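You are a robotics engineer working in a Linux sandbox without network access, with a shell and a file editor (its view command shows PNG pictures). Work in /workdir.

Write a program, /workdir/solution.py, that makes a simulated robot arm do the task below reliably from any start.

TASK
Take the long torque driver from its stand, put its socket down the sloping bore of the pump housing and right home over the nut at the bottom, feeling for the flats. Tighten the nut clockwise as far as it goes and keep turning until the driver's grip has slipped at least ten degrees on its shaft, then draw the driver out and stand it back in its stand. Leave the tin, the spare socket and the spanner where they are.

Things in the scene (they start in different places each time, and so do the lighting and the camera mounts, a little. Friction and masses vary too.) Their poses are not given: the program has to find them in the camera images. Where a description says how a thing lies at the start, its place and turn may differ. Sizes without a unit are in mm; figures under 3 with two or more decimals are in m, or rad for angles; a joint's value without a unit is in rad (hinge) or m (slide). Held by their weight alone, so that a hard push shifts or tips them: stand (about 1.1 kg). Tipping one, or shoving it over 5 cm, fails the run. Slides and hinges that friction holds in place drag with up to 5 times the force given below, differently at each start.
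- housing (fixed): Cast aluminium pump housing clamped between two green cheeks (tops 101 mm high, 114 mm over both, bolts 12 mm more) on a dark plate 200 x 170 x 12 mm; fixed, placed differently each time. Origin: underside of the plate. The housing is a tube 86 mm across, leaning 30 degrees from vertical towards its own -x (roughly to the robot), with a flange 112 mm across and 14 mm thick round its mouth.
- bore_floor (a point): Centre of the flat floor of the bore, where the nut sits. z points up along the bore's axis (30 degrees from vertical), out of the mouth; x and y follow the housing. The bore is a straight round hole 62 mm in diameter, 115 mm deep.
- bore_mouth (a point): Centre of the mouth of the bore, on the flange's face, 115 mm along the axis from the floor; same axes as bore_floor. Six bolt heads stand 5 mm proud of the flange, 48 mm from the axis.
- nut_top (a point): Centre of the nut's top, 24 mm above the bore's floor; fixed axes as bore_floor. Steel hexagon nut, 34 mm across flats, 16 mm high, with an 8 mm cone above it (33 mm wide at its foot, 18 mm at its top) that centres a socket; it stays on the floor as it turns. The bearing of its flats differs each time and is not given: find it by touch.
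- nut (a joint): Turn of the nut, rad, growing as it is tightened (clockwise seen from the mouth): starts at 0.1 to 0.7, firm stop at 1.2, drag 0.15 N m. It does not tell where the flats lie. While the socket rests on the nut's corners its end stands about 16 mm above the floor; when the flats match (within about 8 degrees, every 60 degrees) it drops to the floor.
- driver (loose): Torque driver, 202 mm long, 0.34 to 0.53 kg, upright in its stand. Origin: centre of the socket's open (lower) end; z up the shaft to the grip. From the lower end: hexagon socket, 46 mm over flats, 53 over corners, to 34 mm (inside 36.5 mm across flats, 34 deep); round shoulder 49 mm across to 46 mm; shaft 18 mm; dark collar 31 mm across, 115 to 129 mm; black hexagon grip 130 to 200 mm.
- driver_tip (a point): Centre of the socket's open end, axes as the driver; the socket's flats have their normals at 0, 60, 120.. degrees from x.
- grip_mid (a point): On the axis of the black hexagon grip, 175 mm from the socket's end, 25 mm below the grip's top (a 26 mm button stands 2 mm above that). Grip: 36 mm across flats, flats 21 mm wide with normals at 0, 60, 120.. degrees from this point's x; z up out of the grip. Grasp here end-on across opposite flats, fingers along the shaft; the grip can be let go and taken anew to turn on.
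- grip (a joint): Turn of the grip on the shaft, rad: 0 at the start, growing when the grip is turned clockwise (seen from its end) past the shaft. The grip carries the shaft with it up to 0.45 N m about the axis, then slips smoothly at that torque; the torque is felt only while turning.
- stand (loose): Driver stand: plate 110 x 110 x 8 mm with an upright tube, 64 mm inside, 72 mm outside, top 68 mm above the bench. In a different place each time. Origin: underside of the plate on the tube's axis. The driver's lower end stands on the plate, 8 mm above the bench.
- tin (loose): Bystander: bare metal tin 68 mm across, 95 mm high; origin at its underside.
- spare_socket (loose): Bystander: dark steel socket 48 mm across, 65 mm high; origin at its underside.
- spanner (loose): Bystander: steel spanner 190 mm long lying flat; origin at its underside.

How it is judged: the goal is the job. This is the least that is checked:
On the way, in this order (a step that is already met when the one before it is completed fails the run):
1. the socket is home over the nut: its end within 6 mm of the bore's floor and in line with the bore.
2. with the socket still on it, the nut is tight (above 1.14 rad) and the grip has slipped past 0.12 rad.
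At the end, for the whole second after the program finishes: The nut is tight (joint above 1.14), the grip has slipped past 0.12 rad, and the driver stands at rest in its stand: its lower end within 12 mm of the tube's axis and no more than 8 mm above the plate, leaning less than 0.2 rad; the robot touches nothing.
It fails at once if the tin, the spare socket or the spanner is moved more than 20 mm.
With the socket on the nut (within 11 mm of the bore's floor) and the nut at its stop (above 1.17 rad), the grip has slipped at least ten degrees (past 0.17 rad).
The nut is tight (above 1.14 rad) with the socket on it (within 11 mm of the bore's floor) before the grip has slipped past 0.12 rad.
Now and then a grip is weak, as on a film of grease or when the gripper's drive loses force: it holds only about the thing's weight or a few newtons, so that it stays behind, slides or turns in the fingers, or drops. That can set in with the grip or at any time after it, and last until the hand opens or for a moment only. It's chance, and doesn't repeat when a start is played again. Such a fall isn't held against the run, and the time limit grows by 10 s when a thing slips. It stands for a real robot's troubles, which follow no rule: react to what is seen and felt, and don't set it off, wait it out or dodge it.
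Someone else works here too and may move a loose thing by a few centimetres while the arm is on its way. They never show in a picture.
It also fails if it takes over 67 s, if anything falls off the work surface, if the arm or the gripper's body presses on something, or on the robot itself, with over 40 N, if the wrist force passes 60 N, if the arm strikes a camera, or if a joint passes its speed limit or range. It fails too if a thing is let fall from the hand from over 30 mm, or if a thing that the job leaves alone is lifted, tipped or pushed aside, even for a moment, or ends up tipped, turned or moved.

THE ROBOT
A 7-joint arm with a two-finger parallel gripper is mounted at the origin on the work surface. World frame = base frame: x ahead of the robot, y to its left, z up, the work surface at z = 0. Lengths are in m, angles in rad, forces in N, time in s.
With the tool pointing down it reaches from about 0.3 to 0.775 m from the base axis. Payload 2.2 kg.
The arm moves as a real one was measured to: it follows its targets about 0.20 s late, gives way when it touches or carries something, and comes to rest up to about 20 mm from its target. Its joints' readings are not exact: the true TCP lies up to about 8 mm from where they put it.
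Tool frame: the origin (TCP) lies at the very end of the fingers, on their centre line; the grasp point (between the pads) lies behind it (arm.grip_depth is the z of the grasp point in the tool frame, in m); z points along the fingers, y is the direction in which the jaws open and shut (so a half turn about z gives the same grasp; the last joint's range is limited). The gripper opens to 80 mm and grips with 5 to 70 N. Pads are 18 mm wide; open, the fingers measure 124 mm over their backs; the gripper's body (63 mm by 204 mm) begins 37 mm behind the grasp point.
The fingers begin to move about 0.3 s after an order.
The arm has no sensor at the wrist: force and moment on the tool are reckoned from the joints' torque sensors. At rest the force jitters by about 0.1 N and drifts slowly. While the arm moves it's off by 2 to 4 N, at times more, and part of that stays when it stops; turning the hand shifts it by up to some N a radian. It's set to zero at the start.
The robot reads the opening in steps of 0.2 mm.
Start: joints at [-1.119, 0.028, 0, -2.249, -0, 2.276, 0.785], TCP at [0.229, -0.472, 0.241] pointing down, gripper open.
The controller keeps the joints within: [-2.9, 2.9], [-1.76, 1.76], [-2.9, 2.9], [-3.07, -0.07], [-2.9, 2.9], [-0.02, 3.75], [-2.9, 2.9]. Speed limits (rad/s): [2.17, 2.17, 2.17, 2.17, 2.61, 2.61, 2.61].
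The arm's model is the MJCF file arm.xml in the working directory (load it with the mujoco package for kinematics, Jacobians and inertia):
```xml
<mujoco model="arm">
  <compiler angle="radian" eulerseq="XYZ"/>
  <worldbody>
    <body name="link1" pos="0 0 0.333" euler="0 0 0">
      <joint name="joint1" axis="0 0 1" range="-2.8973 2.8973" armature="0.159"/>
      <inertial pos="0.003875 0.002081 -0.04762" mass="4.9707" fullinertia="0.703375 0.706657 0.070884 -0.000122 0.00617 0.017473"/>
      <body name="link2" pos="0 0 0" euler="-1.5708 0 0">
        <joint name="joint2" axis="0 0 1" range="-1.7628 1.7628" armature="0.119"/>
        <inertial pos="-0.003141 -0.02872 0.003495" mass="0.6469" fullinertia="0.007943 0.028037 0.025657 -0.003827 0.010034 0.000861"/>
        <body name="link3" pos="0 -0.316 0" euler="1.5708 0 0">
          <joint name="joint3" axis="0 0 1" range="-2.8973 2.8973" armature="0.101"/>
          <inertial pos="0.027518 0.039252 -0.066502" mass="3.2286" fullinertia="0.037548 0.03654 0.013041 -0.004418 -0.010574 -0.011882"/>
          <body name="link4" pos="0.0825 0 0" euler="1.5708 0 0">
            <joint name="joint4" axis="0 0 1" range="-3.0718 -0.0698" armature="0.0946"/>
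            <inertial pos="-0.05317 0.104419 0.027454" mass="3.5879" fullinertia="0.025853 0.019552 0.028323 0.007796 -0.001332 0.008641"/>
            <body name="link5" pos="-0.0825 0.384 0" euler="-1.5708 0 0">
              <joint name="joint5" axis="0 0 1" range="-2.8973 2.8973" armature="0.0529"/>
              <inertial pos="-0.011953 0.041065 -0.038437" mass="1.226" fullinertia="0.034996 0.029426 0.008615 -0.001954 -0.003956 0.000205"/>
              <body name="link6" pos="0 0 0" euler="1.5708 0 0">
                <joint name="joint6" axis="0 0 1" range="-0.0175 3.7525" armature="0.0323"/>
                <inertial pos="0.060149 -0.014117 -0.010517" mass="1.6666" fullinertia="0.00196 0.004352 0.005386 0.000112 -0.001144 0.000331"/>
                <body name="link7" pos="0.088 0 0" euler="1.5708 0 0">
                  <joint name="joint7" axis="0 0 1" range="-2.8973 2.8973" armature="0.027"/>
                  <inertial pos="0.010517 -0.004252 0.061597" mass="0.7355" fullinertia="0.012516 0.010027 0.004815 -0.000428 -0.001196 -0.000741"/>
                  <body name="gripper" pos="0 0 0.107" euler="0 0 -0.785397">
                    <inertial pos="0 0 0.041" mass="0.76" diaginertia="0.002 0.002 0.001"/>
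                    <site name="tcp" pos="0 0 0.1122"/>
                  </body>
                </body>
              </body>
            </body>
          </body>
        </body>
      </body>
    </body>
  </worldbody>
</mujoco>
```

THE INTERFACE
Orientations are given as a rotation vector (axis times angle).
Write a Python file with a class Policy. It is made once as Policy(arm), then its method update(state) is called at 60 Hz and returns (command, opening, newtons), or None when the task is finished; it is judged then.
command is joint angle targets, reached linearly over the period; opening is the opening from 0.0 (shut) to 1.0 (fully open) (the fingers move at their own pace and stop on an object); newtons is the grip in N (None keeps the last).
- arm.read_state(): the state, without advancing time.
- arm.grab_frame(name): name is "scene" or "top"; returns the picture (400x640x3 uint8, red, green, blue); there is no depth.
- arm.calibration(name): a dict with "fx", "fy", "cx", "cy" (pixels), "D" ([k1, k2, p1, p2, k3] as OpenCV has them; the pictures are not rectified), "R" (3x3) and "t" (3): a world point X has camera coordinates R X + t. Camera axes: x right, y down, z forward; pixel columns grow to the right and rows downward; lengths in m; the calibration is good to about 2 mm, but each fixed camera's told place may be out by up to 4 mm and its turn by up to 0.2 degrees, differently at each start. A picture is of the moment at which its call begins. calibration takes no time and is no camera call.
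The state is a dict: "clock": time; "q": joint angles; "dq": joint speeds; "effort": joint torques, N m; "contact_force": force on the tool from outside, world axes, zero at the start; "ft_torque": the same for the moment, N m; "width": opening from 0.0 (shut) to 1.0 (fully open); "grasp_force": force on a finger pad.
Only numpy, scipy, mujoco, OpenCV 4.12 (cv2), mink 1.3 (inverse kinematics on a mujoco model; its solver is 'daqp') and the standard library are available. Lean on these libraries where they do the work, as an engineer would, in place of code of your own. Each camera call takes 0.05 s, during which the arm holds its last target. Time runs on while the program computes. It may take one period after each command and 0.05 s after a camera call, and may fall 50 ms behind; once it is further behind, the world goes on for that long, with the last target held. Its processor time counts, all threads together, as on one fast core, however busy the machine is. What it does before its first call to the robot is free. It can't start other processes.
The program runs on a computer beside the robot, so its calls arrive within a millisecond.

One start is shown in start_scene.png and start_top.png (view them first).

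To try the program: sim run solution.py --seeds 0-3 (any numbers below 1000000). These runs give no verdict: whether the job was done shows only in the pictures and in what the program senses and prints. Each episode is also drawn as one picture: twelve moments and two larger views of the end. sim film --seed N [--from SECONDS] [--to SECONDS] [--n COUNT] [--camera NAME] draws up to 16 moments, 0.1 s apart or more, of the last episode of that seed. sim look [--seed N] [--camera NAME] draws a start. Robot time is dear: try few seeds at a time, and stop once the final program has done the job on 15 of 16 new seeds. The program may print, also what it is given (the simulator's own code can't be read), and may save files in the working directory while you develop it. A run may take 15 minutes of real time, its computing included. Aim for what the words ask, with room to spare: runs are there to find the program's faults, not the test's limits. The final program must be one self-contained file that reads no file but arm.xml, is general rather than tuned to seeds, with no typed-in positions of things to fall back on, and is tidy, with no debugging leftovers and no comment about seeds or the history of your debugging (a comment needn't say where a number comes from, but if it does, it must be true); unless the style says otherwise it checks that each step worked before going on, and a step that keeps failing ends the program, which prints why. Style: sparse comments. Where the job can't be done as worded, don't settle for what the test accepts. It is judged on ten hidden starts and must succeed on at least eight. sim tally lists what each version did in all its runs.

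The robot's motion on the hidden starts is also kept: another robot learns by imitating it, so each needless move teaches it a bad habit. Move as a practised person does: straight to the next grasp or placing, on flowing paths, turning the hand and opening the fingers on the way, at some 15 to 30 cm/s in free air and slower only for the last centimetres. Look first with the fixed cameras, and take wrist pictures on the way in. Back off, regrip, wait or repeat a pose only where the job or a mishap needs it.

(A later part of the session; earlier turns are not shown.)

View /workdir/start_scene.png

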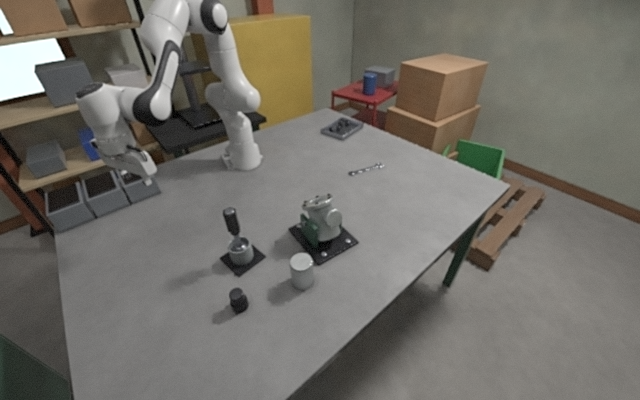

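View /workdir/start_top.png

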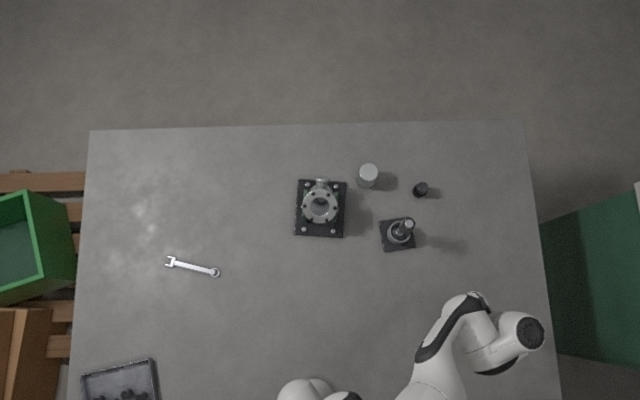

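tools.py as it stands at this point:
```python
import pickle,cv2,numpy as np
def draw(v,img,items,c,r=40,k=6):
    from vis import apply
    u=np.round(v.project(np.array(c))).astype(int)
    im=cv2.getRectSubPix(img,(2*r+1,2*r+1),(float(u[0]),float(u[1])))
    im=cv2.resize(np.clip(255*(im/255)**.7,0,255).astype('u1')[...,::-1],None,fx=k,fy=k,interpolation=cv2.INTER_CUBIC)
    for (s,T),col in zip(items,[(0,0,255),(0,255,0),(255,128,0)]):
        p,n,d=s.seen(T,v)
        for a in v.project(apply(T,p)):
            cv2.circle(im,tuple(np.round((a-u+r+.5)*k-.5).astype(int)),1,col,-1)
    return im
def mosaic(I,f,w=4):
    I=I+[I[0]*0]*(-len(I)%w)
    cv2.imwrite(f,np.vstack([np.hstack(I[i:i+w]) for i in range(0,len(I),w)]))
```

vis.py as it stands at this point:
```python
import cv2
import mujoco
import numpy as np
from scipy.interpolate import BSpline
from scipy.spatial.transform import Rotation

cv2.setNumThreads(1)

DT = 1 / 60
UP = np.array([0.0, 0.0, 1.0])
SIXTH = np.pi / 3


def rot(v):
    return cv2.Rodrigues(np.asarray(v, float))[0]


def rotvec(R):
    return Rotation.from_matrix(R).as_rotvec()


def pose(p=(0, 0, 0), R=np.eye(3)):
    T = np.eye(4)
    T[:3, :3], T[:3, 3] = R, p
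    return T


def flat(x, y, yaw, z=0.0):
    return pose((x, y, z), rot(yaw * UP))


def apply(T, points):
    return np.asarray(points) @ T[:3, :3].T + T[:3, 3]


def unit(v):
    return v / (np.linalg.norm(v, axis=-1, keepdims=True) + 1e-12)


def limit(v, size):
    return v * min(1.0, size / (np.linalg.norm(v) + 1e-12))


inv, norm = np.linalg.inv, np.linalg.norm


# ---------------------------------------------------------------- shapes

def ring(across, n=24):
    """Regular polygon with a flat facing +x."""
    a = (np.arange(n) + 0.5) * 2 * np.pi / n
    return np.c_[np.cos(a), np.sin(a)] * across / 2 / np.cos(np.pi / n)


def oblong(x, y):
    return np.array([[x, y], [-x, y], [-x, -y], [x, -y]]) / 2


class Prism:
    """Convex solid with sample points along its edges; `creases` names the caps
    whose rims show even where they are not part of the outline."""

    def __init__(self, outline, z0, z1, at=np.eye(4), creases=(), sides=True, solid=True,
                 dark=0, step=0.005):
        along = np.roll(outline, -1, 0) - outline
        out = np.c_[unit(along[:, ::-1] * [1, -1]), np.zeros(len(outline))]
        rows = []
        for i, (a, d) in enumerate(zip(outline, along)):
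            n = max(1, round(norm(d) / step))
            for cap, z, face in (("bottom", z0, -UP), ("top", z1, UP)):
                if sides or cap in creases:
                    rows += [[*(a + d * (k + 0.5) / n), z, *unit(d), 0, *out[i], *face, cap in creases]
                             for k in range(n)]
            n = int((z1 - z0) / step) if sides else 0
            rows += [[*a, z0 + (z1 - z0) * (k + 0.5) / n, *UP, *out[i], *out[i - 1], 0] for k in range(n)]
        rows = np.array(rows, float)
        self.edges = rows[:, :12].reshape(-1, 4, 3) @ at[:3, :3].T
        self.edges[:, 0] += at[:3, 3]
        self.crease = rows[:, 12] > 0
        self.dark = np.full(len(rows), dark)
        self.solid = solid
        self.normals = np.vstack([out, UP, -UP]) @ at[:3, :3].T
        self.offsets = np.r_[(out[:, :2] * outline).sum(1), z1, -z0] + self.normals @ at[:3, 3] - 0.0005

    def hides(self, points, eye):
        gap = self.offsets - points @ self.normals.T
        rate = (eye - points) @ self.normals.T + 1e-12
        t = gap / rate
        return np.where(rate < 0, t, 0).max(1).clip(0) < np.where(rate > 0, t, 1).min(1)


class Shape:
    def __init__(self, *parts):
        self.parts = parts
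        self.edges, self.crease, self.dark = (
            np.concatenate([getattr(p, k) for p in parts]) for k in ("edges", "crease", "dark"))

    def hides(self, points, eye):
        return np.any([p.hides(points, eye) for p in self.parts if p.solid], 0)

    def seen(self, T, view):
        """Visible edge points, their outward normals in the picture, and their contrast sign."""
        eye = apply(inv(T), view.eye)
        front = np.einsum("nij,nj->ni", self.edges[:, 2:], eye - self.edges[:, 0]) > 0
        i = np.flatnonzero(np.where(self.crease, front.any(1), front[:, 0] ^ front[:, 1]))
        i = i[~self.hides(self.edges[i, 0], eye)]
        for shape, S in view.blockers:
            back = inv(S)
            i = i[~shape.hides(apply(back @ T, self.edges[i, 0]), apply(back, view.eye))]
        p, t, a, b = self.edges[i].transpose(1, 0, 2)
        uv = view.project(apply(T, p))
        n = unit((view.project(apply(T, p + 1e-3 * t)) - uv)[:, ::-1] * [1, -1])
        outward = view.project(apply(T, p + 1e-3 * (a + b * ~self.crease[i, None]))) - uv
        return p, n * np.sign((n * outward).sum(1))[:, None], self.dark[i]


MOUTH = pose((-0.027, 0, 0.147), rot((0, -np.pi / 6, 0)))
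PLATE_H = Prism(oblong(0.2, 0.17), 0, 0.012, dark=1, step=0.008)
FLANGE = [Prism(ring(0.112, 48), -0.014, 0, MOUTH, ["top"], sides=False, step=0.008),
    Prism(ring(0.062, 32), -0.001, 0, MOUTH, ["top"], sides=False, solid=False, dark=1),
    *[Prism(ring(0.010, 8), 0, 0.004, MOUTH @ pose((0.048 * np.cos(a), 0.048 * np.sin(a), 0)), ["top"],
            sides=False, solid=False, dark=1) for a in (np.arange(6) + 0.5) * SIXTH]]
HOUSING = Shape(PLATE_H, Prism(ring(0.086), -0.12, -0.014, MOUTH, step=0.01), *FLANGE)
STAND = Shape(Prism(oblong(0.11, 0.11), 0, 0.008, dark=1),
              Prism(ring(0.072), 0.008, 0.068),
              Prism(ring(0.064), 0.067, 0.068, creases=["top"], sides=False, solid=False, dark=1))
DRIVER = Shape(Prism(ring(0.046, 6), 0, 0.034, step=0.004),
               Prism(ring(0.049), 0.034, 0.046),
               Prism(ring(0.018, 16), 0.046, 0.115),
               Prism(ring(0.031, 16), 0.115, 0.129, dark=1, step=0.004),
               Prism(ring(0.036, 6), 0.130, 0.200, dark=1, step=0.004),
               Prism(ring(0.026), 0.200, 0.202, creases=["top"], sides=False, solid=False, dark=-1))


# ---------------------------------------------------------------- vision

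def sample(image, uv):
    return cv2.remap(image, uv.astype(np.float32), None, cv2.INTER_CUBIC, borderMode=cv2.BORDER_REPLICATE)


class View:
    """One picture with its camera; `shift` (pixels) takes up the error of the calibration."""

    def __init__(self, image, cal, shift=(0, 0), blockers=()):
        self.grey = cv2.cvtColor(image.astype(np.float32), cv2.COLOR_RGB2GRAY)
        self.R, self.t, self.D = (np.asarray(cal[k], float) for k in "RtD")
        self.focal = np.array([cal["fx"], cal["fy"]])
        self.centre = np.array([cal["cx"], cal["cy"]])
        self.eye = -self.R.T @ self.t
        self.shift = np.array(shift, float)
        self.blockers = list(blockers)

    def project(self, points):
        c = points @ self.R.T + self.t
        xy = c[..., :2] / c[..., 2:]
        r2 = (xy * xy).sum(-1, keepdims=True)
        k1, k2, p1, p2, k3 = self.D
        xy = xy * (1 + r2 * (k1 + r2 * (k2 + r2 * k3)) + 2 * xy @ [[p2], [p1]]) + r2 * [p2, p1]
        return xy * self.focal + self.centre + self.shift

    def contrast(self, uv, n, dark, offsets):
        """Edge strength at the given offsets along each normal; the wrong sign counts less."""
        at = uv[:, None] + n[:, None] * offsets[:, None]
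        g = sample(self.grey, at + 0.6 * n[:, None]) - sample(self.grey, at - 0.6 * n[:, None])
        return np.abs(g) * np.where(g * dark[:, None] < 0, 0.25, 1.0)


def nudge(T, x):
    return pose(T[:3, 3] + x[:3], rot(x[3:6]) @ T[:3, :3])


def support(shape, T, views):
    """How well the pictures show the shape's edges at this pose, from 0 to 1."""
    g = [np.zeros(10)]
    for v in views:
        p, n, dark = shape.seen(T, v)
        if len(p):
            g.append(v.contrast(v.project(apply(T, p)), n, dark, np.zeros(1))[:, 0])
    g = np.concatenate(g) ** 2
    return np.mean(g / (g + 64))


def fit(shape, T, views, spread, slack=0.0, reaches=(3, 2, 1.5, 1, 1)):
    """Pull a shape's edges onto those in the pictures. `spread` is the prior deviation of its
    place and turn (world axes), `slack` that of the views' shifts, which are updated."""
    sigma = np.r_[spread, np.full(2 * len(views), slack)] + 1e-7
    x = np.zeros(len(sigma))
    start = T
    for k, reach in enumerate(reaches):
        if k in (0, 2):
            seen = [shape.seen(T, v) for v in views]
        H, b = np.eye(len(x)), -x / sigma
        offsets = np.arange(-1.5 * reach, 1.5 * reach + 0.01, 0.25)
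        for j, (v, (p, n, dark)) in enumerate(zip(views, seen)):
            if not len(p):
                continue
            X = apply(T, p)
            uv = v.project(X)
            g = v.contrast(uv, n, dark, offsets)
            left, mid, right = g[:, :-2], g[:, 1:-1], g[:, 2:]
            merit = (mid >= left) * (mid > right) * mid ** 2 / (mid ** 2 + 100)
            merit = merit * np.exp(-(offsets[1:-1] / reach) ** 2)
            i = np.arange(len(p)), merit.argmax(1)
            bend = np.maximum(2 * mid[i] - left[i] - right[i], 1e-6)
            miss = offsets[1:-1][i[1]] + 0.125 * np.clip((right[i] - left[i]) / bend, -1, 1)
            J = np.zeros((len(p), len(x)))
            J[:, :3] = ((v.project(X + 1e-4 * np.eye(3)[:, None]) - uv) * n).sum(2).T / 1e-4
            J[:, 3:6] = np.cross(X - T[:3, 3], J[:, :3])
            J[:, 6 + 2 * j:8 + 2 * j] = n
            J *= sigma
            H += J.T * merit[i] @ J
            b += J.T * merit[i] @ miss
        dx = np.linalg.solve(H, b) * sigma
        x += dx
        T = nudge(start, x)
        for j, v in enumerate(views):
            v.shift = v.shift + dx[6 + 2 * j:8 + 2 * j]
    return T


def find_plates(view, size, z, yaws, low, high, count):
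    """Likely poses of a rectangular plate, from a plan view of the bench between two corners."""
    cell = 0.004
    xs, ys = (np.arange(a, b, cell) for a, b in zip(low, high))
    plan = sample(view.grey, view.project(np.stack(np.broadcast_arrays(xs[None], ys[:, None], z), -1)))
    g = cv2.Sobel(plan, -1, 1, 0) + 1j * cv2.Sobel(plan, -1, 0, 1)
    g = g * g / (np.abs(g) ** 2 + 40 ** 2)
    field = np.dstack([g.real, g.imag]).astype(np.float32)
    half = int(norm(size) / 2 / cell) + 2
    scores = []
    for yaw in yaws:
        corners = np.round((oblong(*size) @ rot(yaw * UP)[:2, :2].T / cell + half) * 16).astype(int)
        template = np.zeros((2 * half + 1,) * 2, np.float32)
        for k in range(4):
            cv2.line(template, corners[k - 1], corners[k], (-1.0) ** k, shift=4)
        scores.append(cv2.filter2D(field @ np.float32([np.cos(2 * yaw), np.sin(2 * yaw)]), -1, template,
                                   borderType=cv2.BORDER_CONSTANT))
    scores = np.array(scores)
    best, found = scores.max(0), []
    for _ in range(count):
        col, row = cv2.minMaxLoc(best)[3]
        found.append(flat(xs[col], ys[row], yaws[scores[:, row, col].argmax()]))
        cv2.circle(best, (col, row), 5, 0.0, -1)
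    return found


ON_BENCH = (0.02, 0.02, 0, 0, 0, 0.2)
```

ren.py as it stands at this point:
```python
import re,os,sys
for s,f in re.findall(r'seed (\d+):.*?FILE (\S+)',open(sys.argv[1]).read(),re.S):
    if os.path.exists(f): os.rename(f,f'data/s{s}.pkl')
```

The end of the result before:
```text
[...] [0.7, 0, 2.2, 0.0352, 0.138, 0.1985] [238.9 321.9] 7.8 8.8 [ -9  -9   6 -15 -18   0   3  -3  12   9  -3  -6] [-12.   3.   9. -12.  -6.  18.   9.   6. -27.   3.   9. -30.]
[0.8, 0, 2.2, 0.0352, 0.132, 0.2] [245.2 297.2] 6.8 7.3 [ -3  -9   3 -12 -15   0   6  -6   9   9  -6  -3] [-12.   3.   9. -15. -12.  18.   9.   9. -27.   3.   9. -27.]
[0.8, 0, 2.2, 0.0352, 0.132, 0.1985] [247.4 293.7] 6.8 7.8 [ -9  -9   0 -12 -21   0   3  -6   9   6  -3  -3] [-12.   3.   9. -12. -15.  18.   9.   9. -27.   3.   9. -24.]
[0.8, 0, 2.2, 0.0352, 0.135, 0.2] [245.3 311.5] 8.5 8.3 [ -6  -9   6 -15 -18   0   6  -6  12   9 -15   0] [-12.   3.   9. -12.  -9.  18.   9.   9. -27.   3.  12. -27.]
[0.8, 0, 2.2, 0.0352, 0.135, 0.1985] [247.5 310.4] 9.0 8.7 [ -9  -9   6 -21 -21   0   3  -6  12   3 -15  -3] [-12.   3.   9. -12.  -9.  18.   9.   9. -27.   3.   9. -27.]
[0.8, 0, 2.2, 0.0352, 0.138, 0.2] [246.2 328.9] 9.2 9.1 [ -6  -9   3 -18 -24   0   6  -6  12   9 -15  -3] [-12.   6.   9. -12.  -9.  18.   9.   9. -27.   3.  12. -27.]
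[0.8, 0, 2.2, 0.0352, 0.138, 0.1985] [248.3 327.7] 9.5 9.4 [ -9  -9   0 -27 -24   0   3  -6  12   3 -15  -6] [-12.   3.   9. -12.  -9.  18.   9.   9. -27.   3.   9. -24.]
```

```bash
cd /workdir; sed -i 's/^import mujoco/import mink\nimport mujoco/' vis.py; cat >> vis.py <<'E'


def grip_misfit(view, stand, driver, bearings):
    """Draw the grip at each bearing, give each face its best shade, and compare with the picture."""
    def layers(outline, *zs):
        return np.vstack([np.c_[outline, np.full(len(outline), z)] for z in zs])

    def paint(labels, T, points, label):
        uv = (view.project(apply(T, points)) - low + 0.5) * fine - 0.5
        cv2.fillConvexPoly(labels, cv2.convexHull(np.round(uv * 16).astype(np.int32)), label, shift=4)

    def shade(A, weight):
        return np.linalg.solve(A.T * weight @ A + 1e-3 * np.eye(A.shape[1]), A.T * weight @ light)

    fine = 5
    around = layers(ring(0.05), 0.122, 0.204)
    uv = view.project(apply(driver, around))
    low = np.floor(uv.min(0)).astype(int) - 3
    w, h = np.ceil(uv.max(0)).astype(int) + 4 - low
    zone, backdrop = np.zeros((2, h * fine, w * fine), np.uint8)
    paint(zone, driver, around, 1)
    zone = zone[fine // 2::fine, fine // 2::fine] > 0
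    behind = [(stand, oblong(0.11, 0.11), 0.008), (stand, ring(0.072), 0.008, 0.068),
              (stand, ring(0.072), 0.068), (stand, ring(0.064), 0.068), (driver, ring(0.049), 0.046),
              (driver, ring(0.028), 0.048), (driver, ring(0.018), 0.046, 0.115),
              (driver, ring(0.031), 0.115, 0.129)]
    for label, (T, *part) in enumerate(behind, 1):
        paint(backdrop, T, layers(*part), label)
    rows, cols = np.mgrid[:h, :w]
    grey = sample(view.grey, np.dstack([cols, rows]) + low)[zone].clip(10) / 100
    light, gain = grey ** 2.2, 1 / (2.2 * grey ** 1.2)
    hexagon, misfit = ring(0.0352, 6), []
    for bearing in bearings:
        T, labels = driver @ flat(0, 0, bearing), backdrop.copy()
        eye = apply(inv(T), view.eye)
        for i in range(6):
            side = hexagon[[i - 1, i]]
            if side.mean(0) @ (eye[:2] - side[0]) > 0:
                paint(labels, T, layers(side, 0.13, 0.2), 9 + i % 3)
        paint(labels, T, layers(hexagon, 0.2), 12)
        paint(labels, driver, layers(ring(0.026), 0.2, 0.202), 13)
        cover = cv2.resize(np.eye(14, dtype=np.float32)[labels], (w, h), interpolation=cv2.INTER_AREA)
        cover = cv2.GaussianBlur(cover, (0, 0), 0.68)
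        near = cv2.dilate(cover[..., 8:].sum(2), np.ones((3, 3)))
        bench, button = cover[..., 0], cover[..., 13]
        slide = np.array(np.gradient(cover @ shade(cover[zone], gain ** 2))) * near
        A = np.dstack([cover, *slide, bench * rows, bench * cols, button * (1 - button),
                       *np.gradient(button)])[zone]
        miss = 0
        for _ in range(3):
            miss = ((light - A @ shade(A, gain ** 2 / (1 + miss))) * gain / 0.05) ** 2
        misfit.append(np.log1p(miss).sum())
    return np.array(misfit)
E
cat > ex_tail.py <<'E'

import pickle,time
DOWN=np.diag([1.,-1,-1])
class Policy:
    def __init__(s,arm):
        s.arm=arm; s.model=mujoco.MjModel.from_xml_path('arm.xml')
        s.plan=mink.Configuration(s.model); s.real=mink.Configuration(s.model)
        s.task=mink.FrameTask('tcp','site',1.,.5); s.post=mink.PostureTask(s.model,[0,0,.02,0,0,0,0],gain=.05); s.post.set_target(np.zeros(7))
        s.st=arm.read_state(); s.plan.update(s.st['q']); s.ref=s.plan.get_transform_frame_to_world('tcp','site').as_matrix()
        s.log=[];s.pics=[];s.job=s.run();s.bias=np.zeros(7);s.lag=s.plan.q.copy();s.ki=0
        s.cal={n:arm.calibration(n) for n in('top','scene')};s.open=1;s.info={}
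    def update(s,st):
        s.st=st
        if next(s.job,1):
            f='data/e_%d.pkl'%time.time_ns();print('FILE',f);pickle.dump((s.log,s.pics,s.cal,s.info),open(f,'wb'));return None
        s.task.set_target(mink.SE3.from_matrix(s.ref))
        s.plan.integrate_inplace(mink.solve_ik(s.plan,[s.task,s.post],DT,'daqp',1e-6),DT)
        s.lag+=(s.plan.q-s.lag)*DT/.2
        s.bias+=s.ki*DT*(s.lag-st['q'])
        c=s.plan.q+s.bias
        s.log.append(dict(st,cmd=c,plan=s.plan.q.copy()))
        return c,s.open,70
    def look(s):
        I={n:s.arm.grab_frame(n) for n in s.cal};s.pics.append((s.arm.read_state(),I))
        return [View(I[n],s.cal[n]) for n in I]
    def move(s,T,t):
        A=s.ref;w=rotvec(T[:3,:3]@A[:3,:3].T)
        for u in np.linspace(0,1,int(t*60)):
            u=u*u*(3-2*u);s.ref=pose(A[:3,3]+(T-A)[:3,3]*u,rot(w*u)@A[:3,:3]);yield
    def wait(s,t):
        for _ in range(int(t*60)):yield
    def run(s):
        V=s.look();print('depth',s.arm.grip_depth)
        H=fit(HOUSING,find_plates(V[0],(.2,.17),.012,np.radians(np.arange(-48,49,6)),(.2,-.55),(.9,.55),1)[0],V,ON_BENCH,1.)
        s.info['hs']=[v.shift for v in V]
        c=[fit(STAND,T,V,ON_BENCH) for T in find_plates(V[0],(.11,.11),.008,np.radians(np.arange(-45,45,7.5)),(.2,-.55),(.9,.55),4)]
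        S=max(c,key=lambda T:support(STAND,T,V))
        for v in V:v.blockers=[(STAND,S)]
        D=fit(DRIVER,flat(*S[:2,3],0,.008),V,(.01,.01,0,0,0,0))
        ang=np.radians(np.arange(-30,30,3))
        M=np.array([grip_misfit(v,S,fit(DRIVER,D,[v],(.003,.003,0,0,0,0)),ang) for v in V]);a=ang[M.sum(0).argmin()];print('hex',np.degrees(ang[M.argmin(1)]),np.degrees(a))
        s.info.update(H=H,S=S,D=D,a=a)
        G=pose((*D[:2,3],.183+s.arm.grip_depth),rot(UP*(a+np.pi/6))@DOWN);up=lambda z:pose(UP*z)@G
        yield from s.move(up(.08),2);yield from s.wait(.8);s.ki=3;yield from s.wait(1);s.look()
        yield from s.move(G,1);yield from s.wait(1);s.look();s.ki=0;s.open=0
        yield from s.wait(1.3);s.look();print('w',s.st['width']*80,s.st['grasp_force'])
        yield from s.move(up(.17),1.5);yield from s.wait(.8);s.look();s.ki=3;print('w',s.st['width']*80,s.st['contact_force'])
        for z,t in((.06,2),(.025,.6)):
            yield from s.move(H@MOUTH@pose(UP*(z+.175+s.arm.grip_depth),rot(UP*.95)@DOWN),t);yield from s.wait(1);s.look()
        yield from s.move(H@MOUTH@pose(UP*(.06+.175+s.arm.grip_depth),rot(UP*1.57)@DOWN),1);yield from s.wait(1);s.look()
E
cat vis.py ex_tail.py > explore.py; sed -i "s#f'data/s{s}.pkl'#f'data/{sys.argv[2]}{s}.pkl'#" ren.py; time sim run explore.py --seeds 0,2,3,4 > e.log; cat e.log; python ren.py e.log e
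```

```text
seed 0: ran (18.27 s, 0.17 s of it while the program computed)
  peaks (forces smoothed over 0.04 s; joint_speed as a share of its limit): {'wrist_N': 6.38, 'joint_speed': 0.41}
  printed:
    depth -0.0088
    hex [-18. -12.] -12.000000000000002
    w 35.85590062111801 67.65863379971876
    w 35.85590062111801 [-6.3668617  -3.79740731 -5.71216442]
    FILE data/e_1799216940686973638.pkl
seed 2: ran (18.27 s, 0.17 s of it while the program computed)
  peaks (forces smoothed over 0.04 s; joint_speed as a share of its limit): {'wrist_N': 5.91, 'joint_speed': 0.42}
  printed:
    depth -0.0088
    hex [9. 3.] 3.0000000000000004
    w 36.83378881987578 67.66947140480625
    w 36.83378881987578 [-0.99552391  0.67043939 -4.89232204]
    FILE data/e_1799216939512764228.pkl
seed 3: ran (18.27 s, 0.17 s of it while the program computed)
  peaks (forces smoothed over 0.04 s; joint_speed as a share of its limit): {'wrist_N': 6.36, 'joint_speed': 0.4}
  printed:
    depth -0.0088
    hex [-21.  -9.] -12.000000000000002
    w 36.50782608695652 69.78188114766454
    w 36.50782608695652 [-2.24203908 -0.5055968  -6.57737629]
    FILE data/e_1799216940537411897.pkl
seed 4: ran (18.27 s, 0.17 s of it while the program computed)
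  peaks (forces smoothed over 0.04 s; joint_speed as a share of its limit): {'wrist_N': 6.73, 'joint_speed': 0.42}
  printed:
    depth -0.0088
    hex [-27.  -9.] -12.000000000000002
    w 36.344844720496894 68.12350591003451
    w 36.344844720496894 [ 4.49269826 -0.95020379 -4.89407911]
    FILE data/e_1799216940026524928.pkl
seed 0 drawn, picture: /workdir/pics/film_16_0.png
seed 2 drawn, picture: /workdir/pics/film_16_2.png
seed 3 drawn, picture: /workdir/pics/film_16_3.png
seed 4 drawn, picture: /workdir/pics/film_16_4.png
4 run

real	0m22.206s
user	0m0.023s
sys	0m0.004s
```

```bash
cd /workdir; python -c "import matplotlib" ; cat >> tools.py <<'E'
import mujoco
_m=mujoco.MjModel.from_xml_path('arm.xml');_d=mujoco.MjData(_m)
def fk(q):
    _d.qpos[:]=q;mujoco.mj_kinematics(_m,_d);T=np.eye(4);T[:3,:3]=_d.site_xmat[0].reshape(3,3);T[:3,3]=_d.site_xpos[0];return T
def jac(q):
    fk(q);mujoco.mj_comPos(_m,_d);J=np.zeros((6,7));mujoco.mj_jacSite(_m,_d,J[:3],J[3:],0);return J
def grav(q):
    _d.qpos[:]=q;_d.qvel[:]=0;mujoco.mj_forward(_m,_d);return _d.qfrc_bias.copy()
COL=[(0,0,220),(0,160,0),(220,0,0),(0,160,220),(200,0,200),(180,180,0),(0,0,0)]
def plot(t,Y,title,w=950,h=220,marks=()):
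    Y=np.asarray(Y,float).reshape(len(t),-1);im=np.full((h,w,3),255,'u1');lo,hi=Y.min(),Y.max()+1e-9
    X=lambda t:50+(t-t0)/(t1-t0)*(w-55);t0,t1=t[0],t[-1];Z=lambda y:h-18-(y-lo)/(hi-lo)*(h-32)
    def ticks(a,b,n):
        s=10**np.floor(np.log10((b-a)/n));s*=min(k for k in(1,2,5,10) if (b-a)/s/k<=n);return np.arange(np.ceil(a/s)*s,b,s)
    for y in ticks(lo,hi,8):cv2.line(im,(50,int(Z(y))),(w,int(Z(y))),(225,)*3);cv2.putText(im,'%.3g'%round(y,6),(2,int(Z(y))+4),0,.4,(0,0,0))
    for x in ticks(t0,t1,22):cv2.line(im,(int(X(x)),0),(int(X(x)),h-18),(225,)*3);cv2.putText(im,'%.3g'%x,(int(X(x))-8,h-4),0,.4,(0,0,0))
    for x,n in marks:
        if t0<=x<=t1: cv2.line(im,(int(X(x)),0),(int(X(x)),h-18),(120,)*3);cv2.putText(im,n[:6],(int(X(x))+1,24),0,.35,(90,90,90))
    for y,c in zip(Y.T,COL):cv2.polylines(im,[np.c_[X(t),Z(y)].astype(np.int32)],0,c,1,cv2.LINE_AA)
    cv2.putText(im,title,(60,11),0,.45,(0,0,0));return im
E
cat > t5.py <<'E'
from vis import *;from tools import *
np.set_printoptions(precision=1,suppress=True,linewidth=200)
C=[];I=[]
for s in (0,2,3,4):
    log,pics,cal,info=pickle.load(open(f'data/e{s}.pkl','rb'));L={k:np.array([l[k] for l in log]) for k in log[0]};t=L['clock']
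    P=np.array([fk(q) for q in L['q']]);R=np.array([fk(q) for q in L['plan']])
    C.append([plot(t,((P-R)[:,:3,3]*1e3).clip(-25,25),'pos err'),plot(t,np.clip([np.degrees(rotvec(a[:3,:3]@b[:3,:3].T)) for a,b in zip(P,R)],-4,4),'rot err'),plot(t,(L['cmd']-L['q']).clip(-.06,.06),'cmd-q'),plot(t,L['dq'],'dq'),plot(t,L['contact_force'],'F'),plot(t,L['ft_torque'],'M'),plot(t,L['effort']-[grav(q) for q in L['q']],'tau ext'),plot(t,np.c_[L['width']*80,L['grasp_force']],'w')])
    for k,n in ((1,'scene'),(2,'scene'),(5,'scene'),(4,'top'),(5,'top'),(6,'top')):
        st,im=pics[k];v=View(im[n],cal[n],info['hs'][n=='scene']);T=fk(st['q'])@pose((0,0,.175-.0088),np.diag([1,-1,-1])@rot(UP*np.pi/6))
        I.append(draw(v,im[n],[(DRIVER,T)],apply(T,[0,0,.17 if k<3 else .07]),39,4))
mosaic([x for p in zip(C[0],C[2]) for x in p],'a.png',2);mosaic(I,'b.png',6)
E
python t5.py
```

View /workdir/a.png

View /workdir/b.png

```text
Traceback (most recent call last):
  File "<string>", line 1, in <module>
    import matplotlib
ModuleNotFoundError: No module named 'matplotlib'
```

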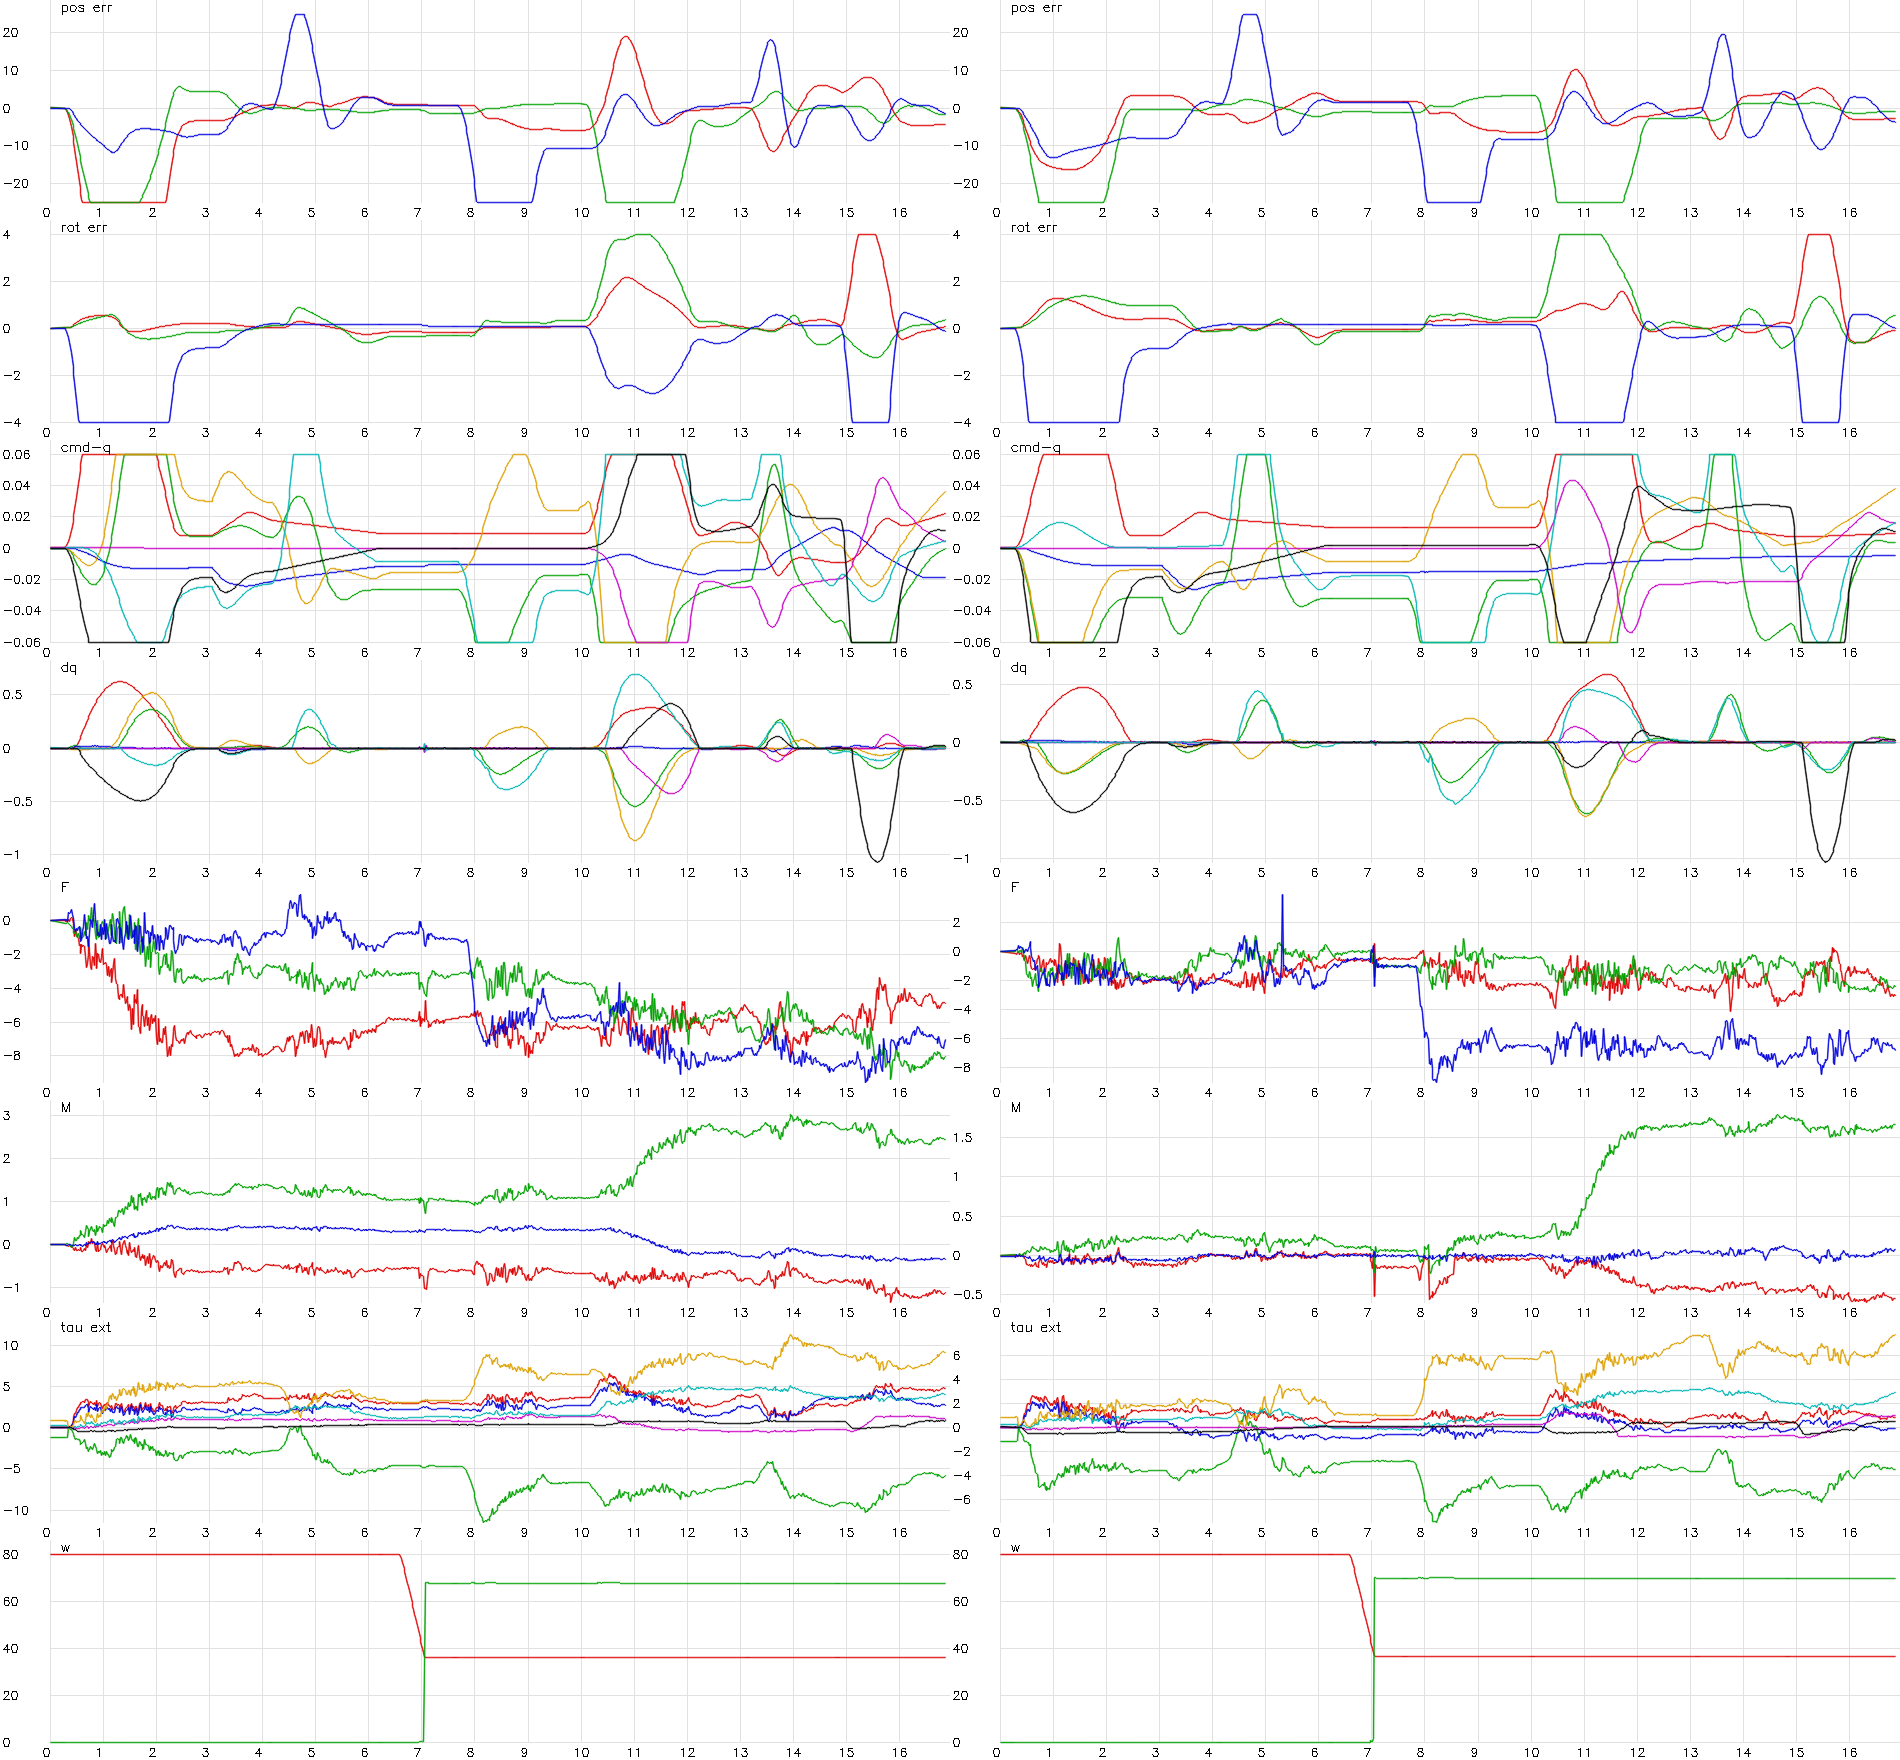

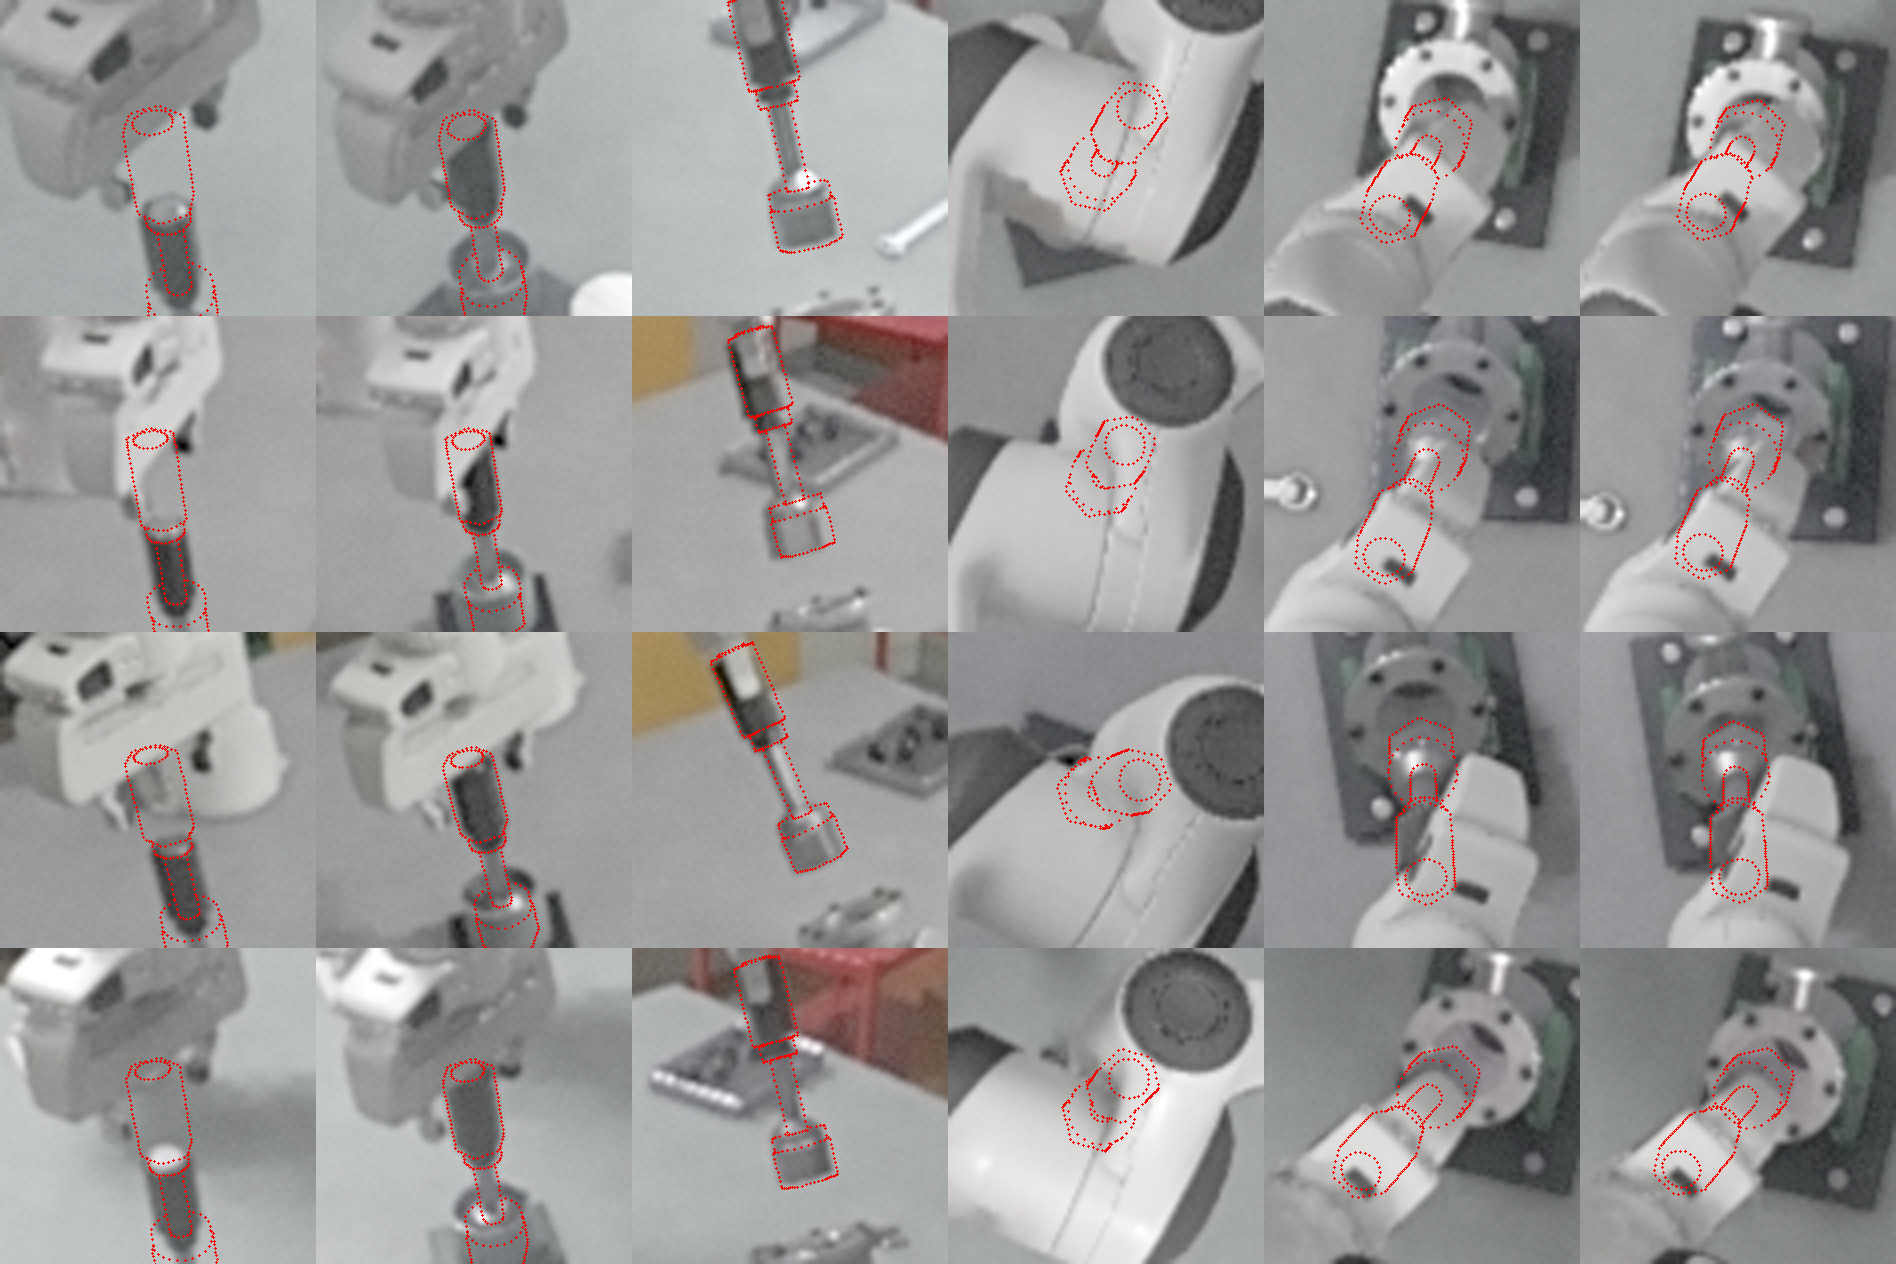

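```bash
cd /workdir; cat > t6.py <<'E'
from vis import *;from tools import *;import tools
from scipy.ndimage import gaussian_filter1d as gf
np.set_printoptions(precision=2,suppress=True,linewidth=200)
for s in (0,2,3,4):
    log,pics,cal,info=pickle.load(open(f'data/e{s}.pkl','rb'));L={k:np.array([l[k] for l in log]) for k in log[0]};t=L['clock']
    q,dq=L['q'],L['dq'];J=np.array([jac(x) for x in q]);y=L['effort']-[grav(x) for x in q]
    print('open',L['width'][0]*80)
    best=[]
    for d in np.arange(0,.14,1/120):
        e=np.array([np.interp(t-d,t,c) for c in L['cmd'].T]).T-q
        I=np.eye(7)
        A=np.concatenate([e[:,:,None]*I,J.transpose(0,2,1)*np.einsum('nij,nj->ni',J,e)[:,None],-dq[:,:,None]*I,-J.transpose(0,2,1)*np.einsum('nij,nj->ni',J,dq)[:,None]],2)
        A=np.concatenate([A[...,:7],A[...,7:10].sum(2)[...,None],A[...,10:13].sum(2)[...,None],A[...,13:20],A[...,20:23].sum(2)[...,None],A[...,23:].sum(2)[...,None]],2)
        hp=lambda x:gf(x,2,axis=0)-gf(x,30,axis=0)
        a,b=hp(A).reshape(-1,18),hp(y).ravel();x=np.linalg.lstsq(a,b,rcond=None)[0];best.append((np.std(a@x-b),d,x,A))
    r,d,x,A=min(best,key=lambda b:b[0]);print(s,r,d,x)
    x0=np.array([40,30,50,25,35,25,10,750,15,4,6,5,5,3,2,1,37,2.])
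    ddq=np.gradient(gf(dq,2,axis=0),t,axis=0);dyn=[]
    for a,b,c in zip(q,dq,ddq):
        g=grav(a);tools._d.qvel[:]=b;tools._d.qacc[:]=c;mujoco.mj_inverse(tools._m,tools._d);dyn.append(tools._d.qfrc_inverse-g)
    w=np.array([np.r_[0,0,-4.3,np.cross(fk(a)[:3,2]*.08,[0,0,-4.3])]*(tt>8) for a,tt in zip(q,t)])
    f=A@x0-dyn+np.einsum('nij,ni->nj',J,w)
    print(' +',np.array([np.median(f[dq[:,j]>.01,j]) for j in range(7)]),'\n -',np.array([np.median(f[dq[:,j]<-.01,j]) for j in range(7)]))
    if s==3: mosaic([plot(t,np.c_[f[:,j],np.tanh(dq[:,j]*10)*.5],str(j+1)) for j in range(7)],'a.png',2)
E
python t6.py 2>/dev/null
```

View /workdir/a.png

```text
open 80.02385093167702
0 0.17716556310525183 0.09166666666666666 [ 54.18  46.26  61.22  24.1   36.62  30.77  17.03 382.94   5.25   6.91   8.5    1.96   6.37   3.25   2.8    2.09  26.52   0.64]
 + [ 3.56 -3.36  3.2   7.19  0.7   2.2   0.4 ] 
 - [-1.73 -9.44 -1.58  4.15 -0.94  1.05 -0.41]
open 80.02385093167702
2 0.1422619690483434 0.075 [ 54.26  42.92  71.04  21.31  35.14  23.85   9.12 318.01  14.23   7.59   8.92   2.83   5.24   3.72   2.29   1.19  24.2    1.96]
 + [ 4.09 -2.5   4.39  8.05  0.49  2.32  0.42] 
 - [-1.7  -6.21 -1.1   1.31 -1.33  0.89 -0.64]
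open 80.02385093167702
3 0.15310771012527633 0.09166666666666666 [ 63.47  50.06  52.37  24.85  29.56  23.82  13.38 353.72  11.89   8.63   9.71 -12.19   5.74   2.87   2.2    1.67  21.84   1.33]
 + [ 3.06 -3.83  2.27  7.59  2.2   3.53  0.34] 
 - [  nan -5.34 -1.19  1.41 -0.66  0.96 -0.38]
open 80.02385093167702
4 0.1773762426777173 0.08333333333333333 [ 48.3   44.57  77.65  16.28  38.92  25.69  12.42 330.35   8.61   6.45   8.39   3.14   4.19   4.42   2.57   1.55  25.61   1.11]
 + [ 3.74 -2.68  3.64  8.57  0.46  2.64  0.41] 
 - [-1.58 -7.45 -1.16  2.22 -1.3   0.95 -0.48]
```

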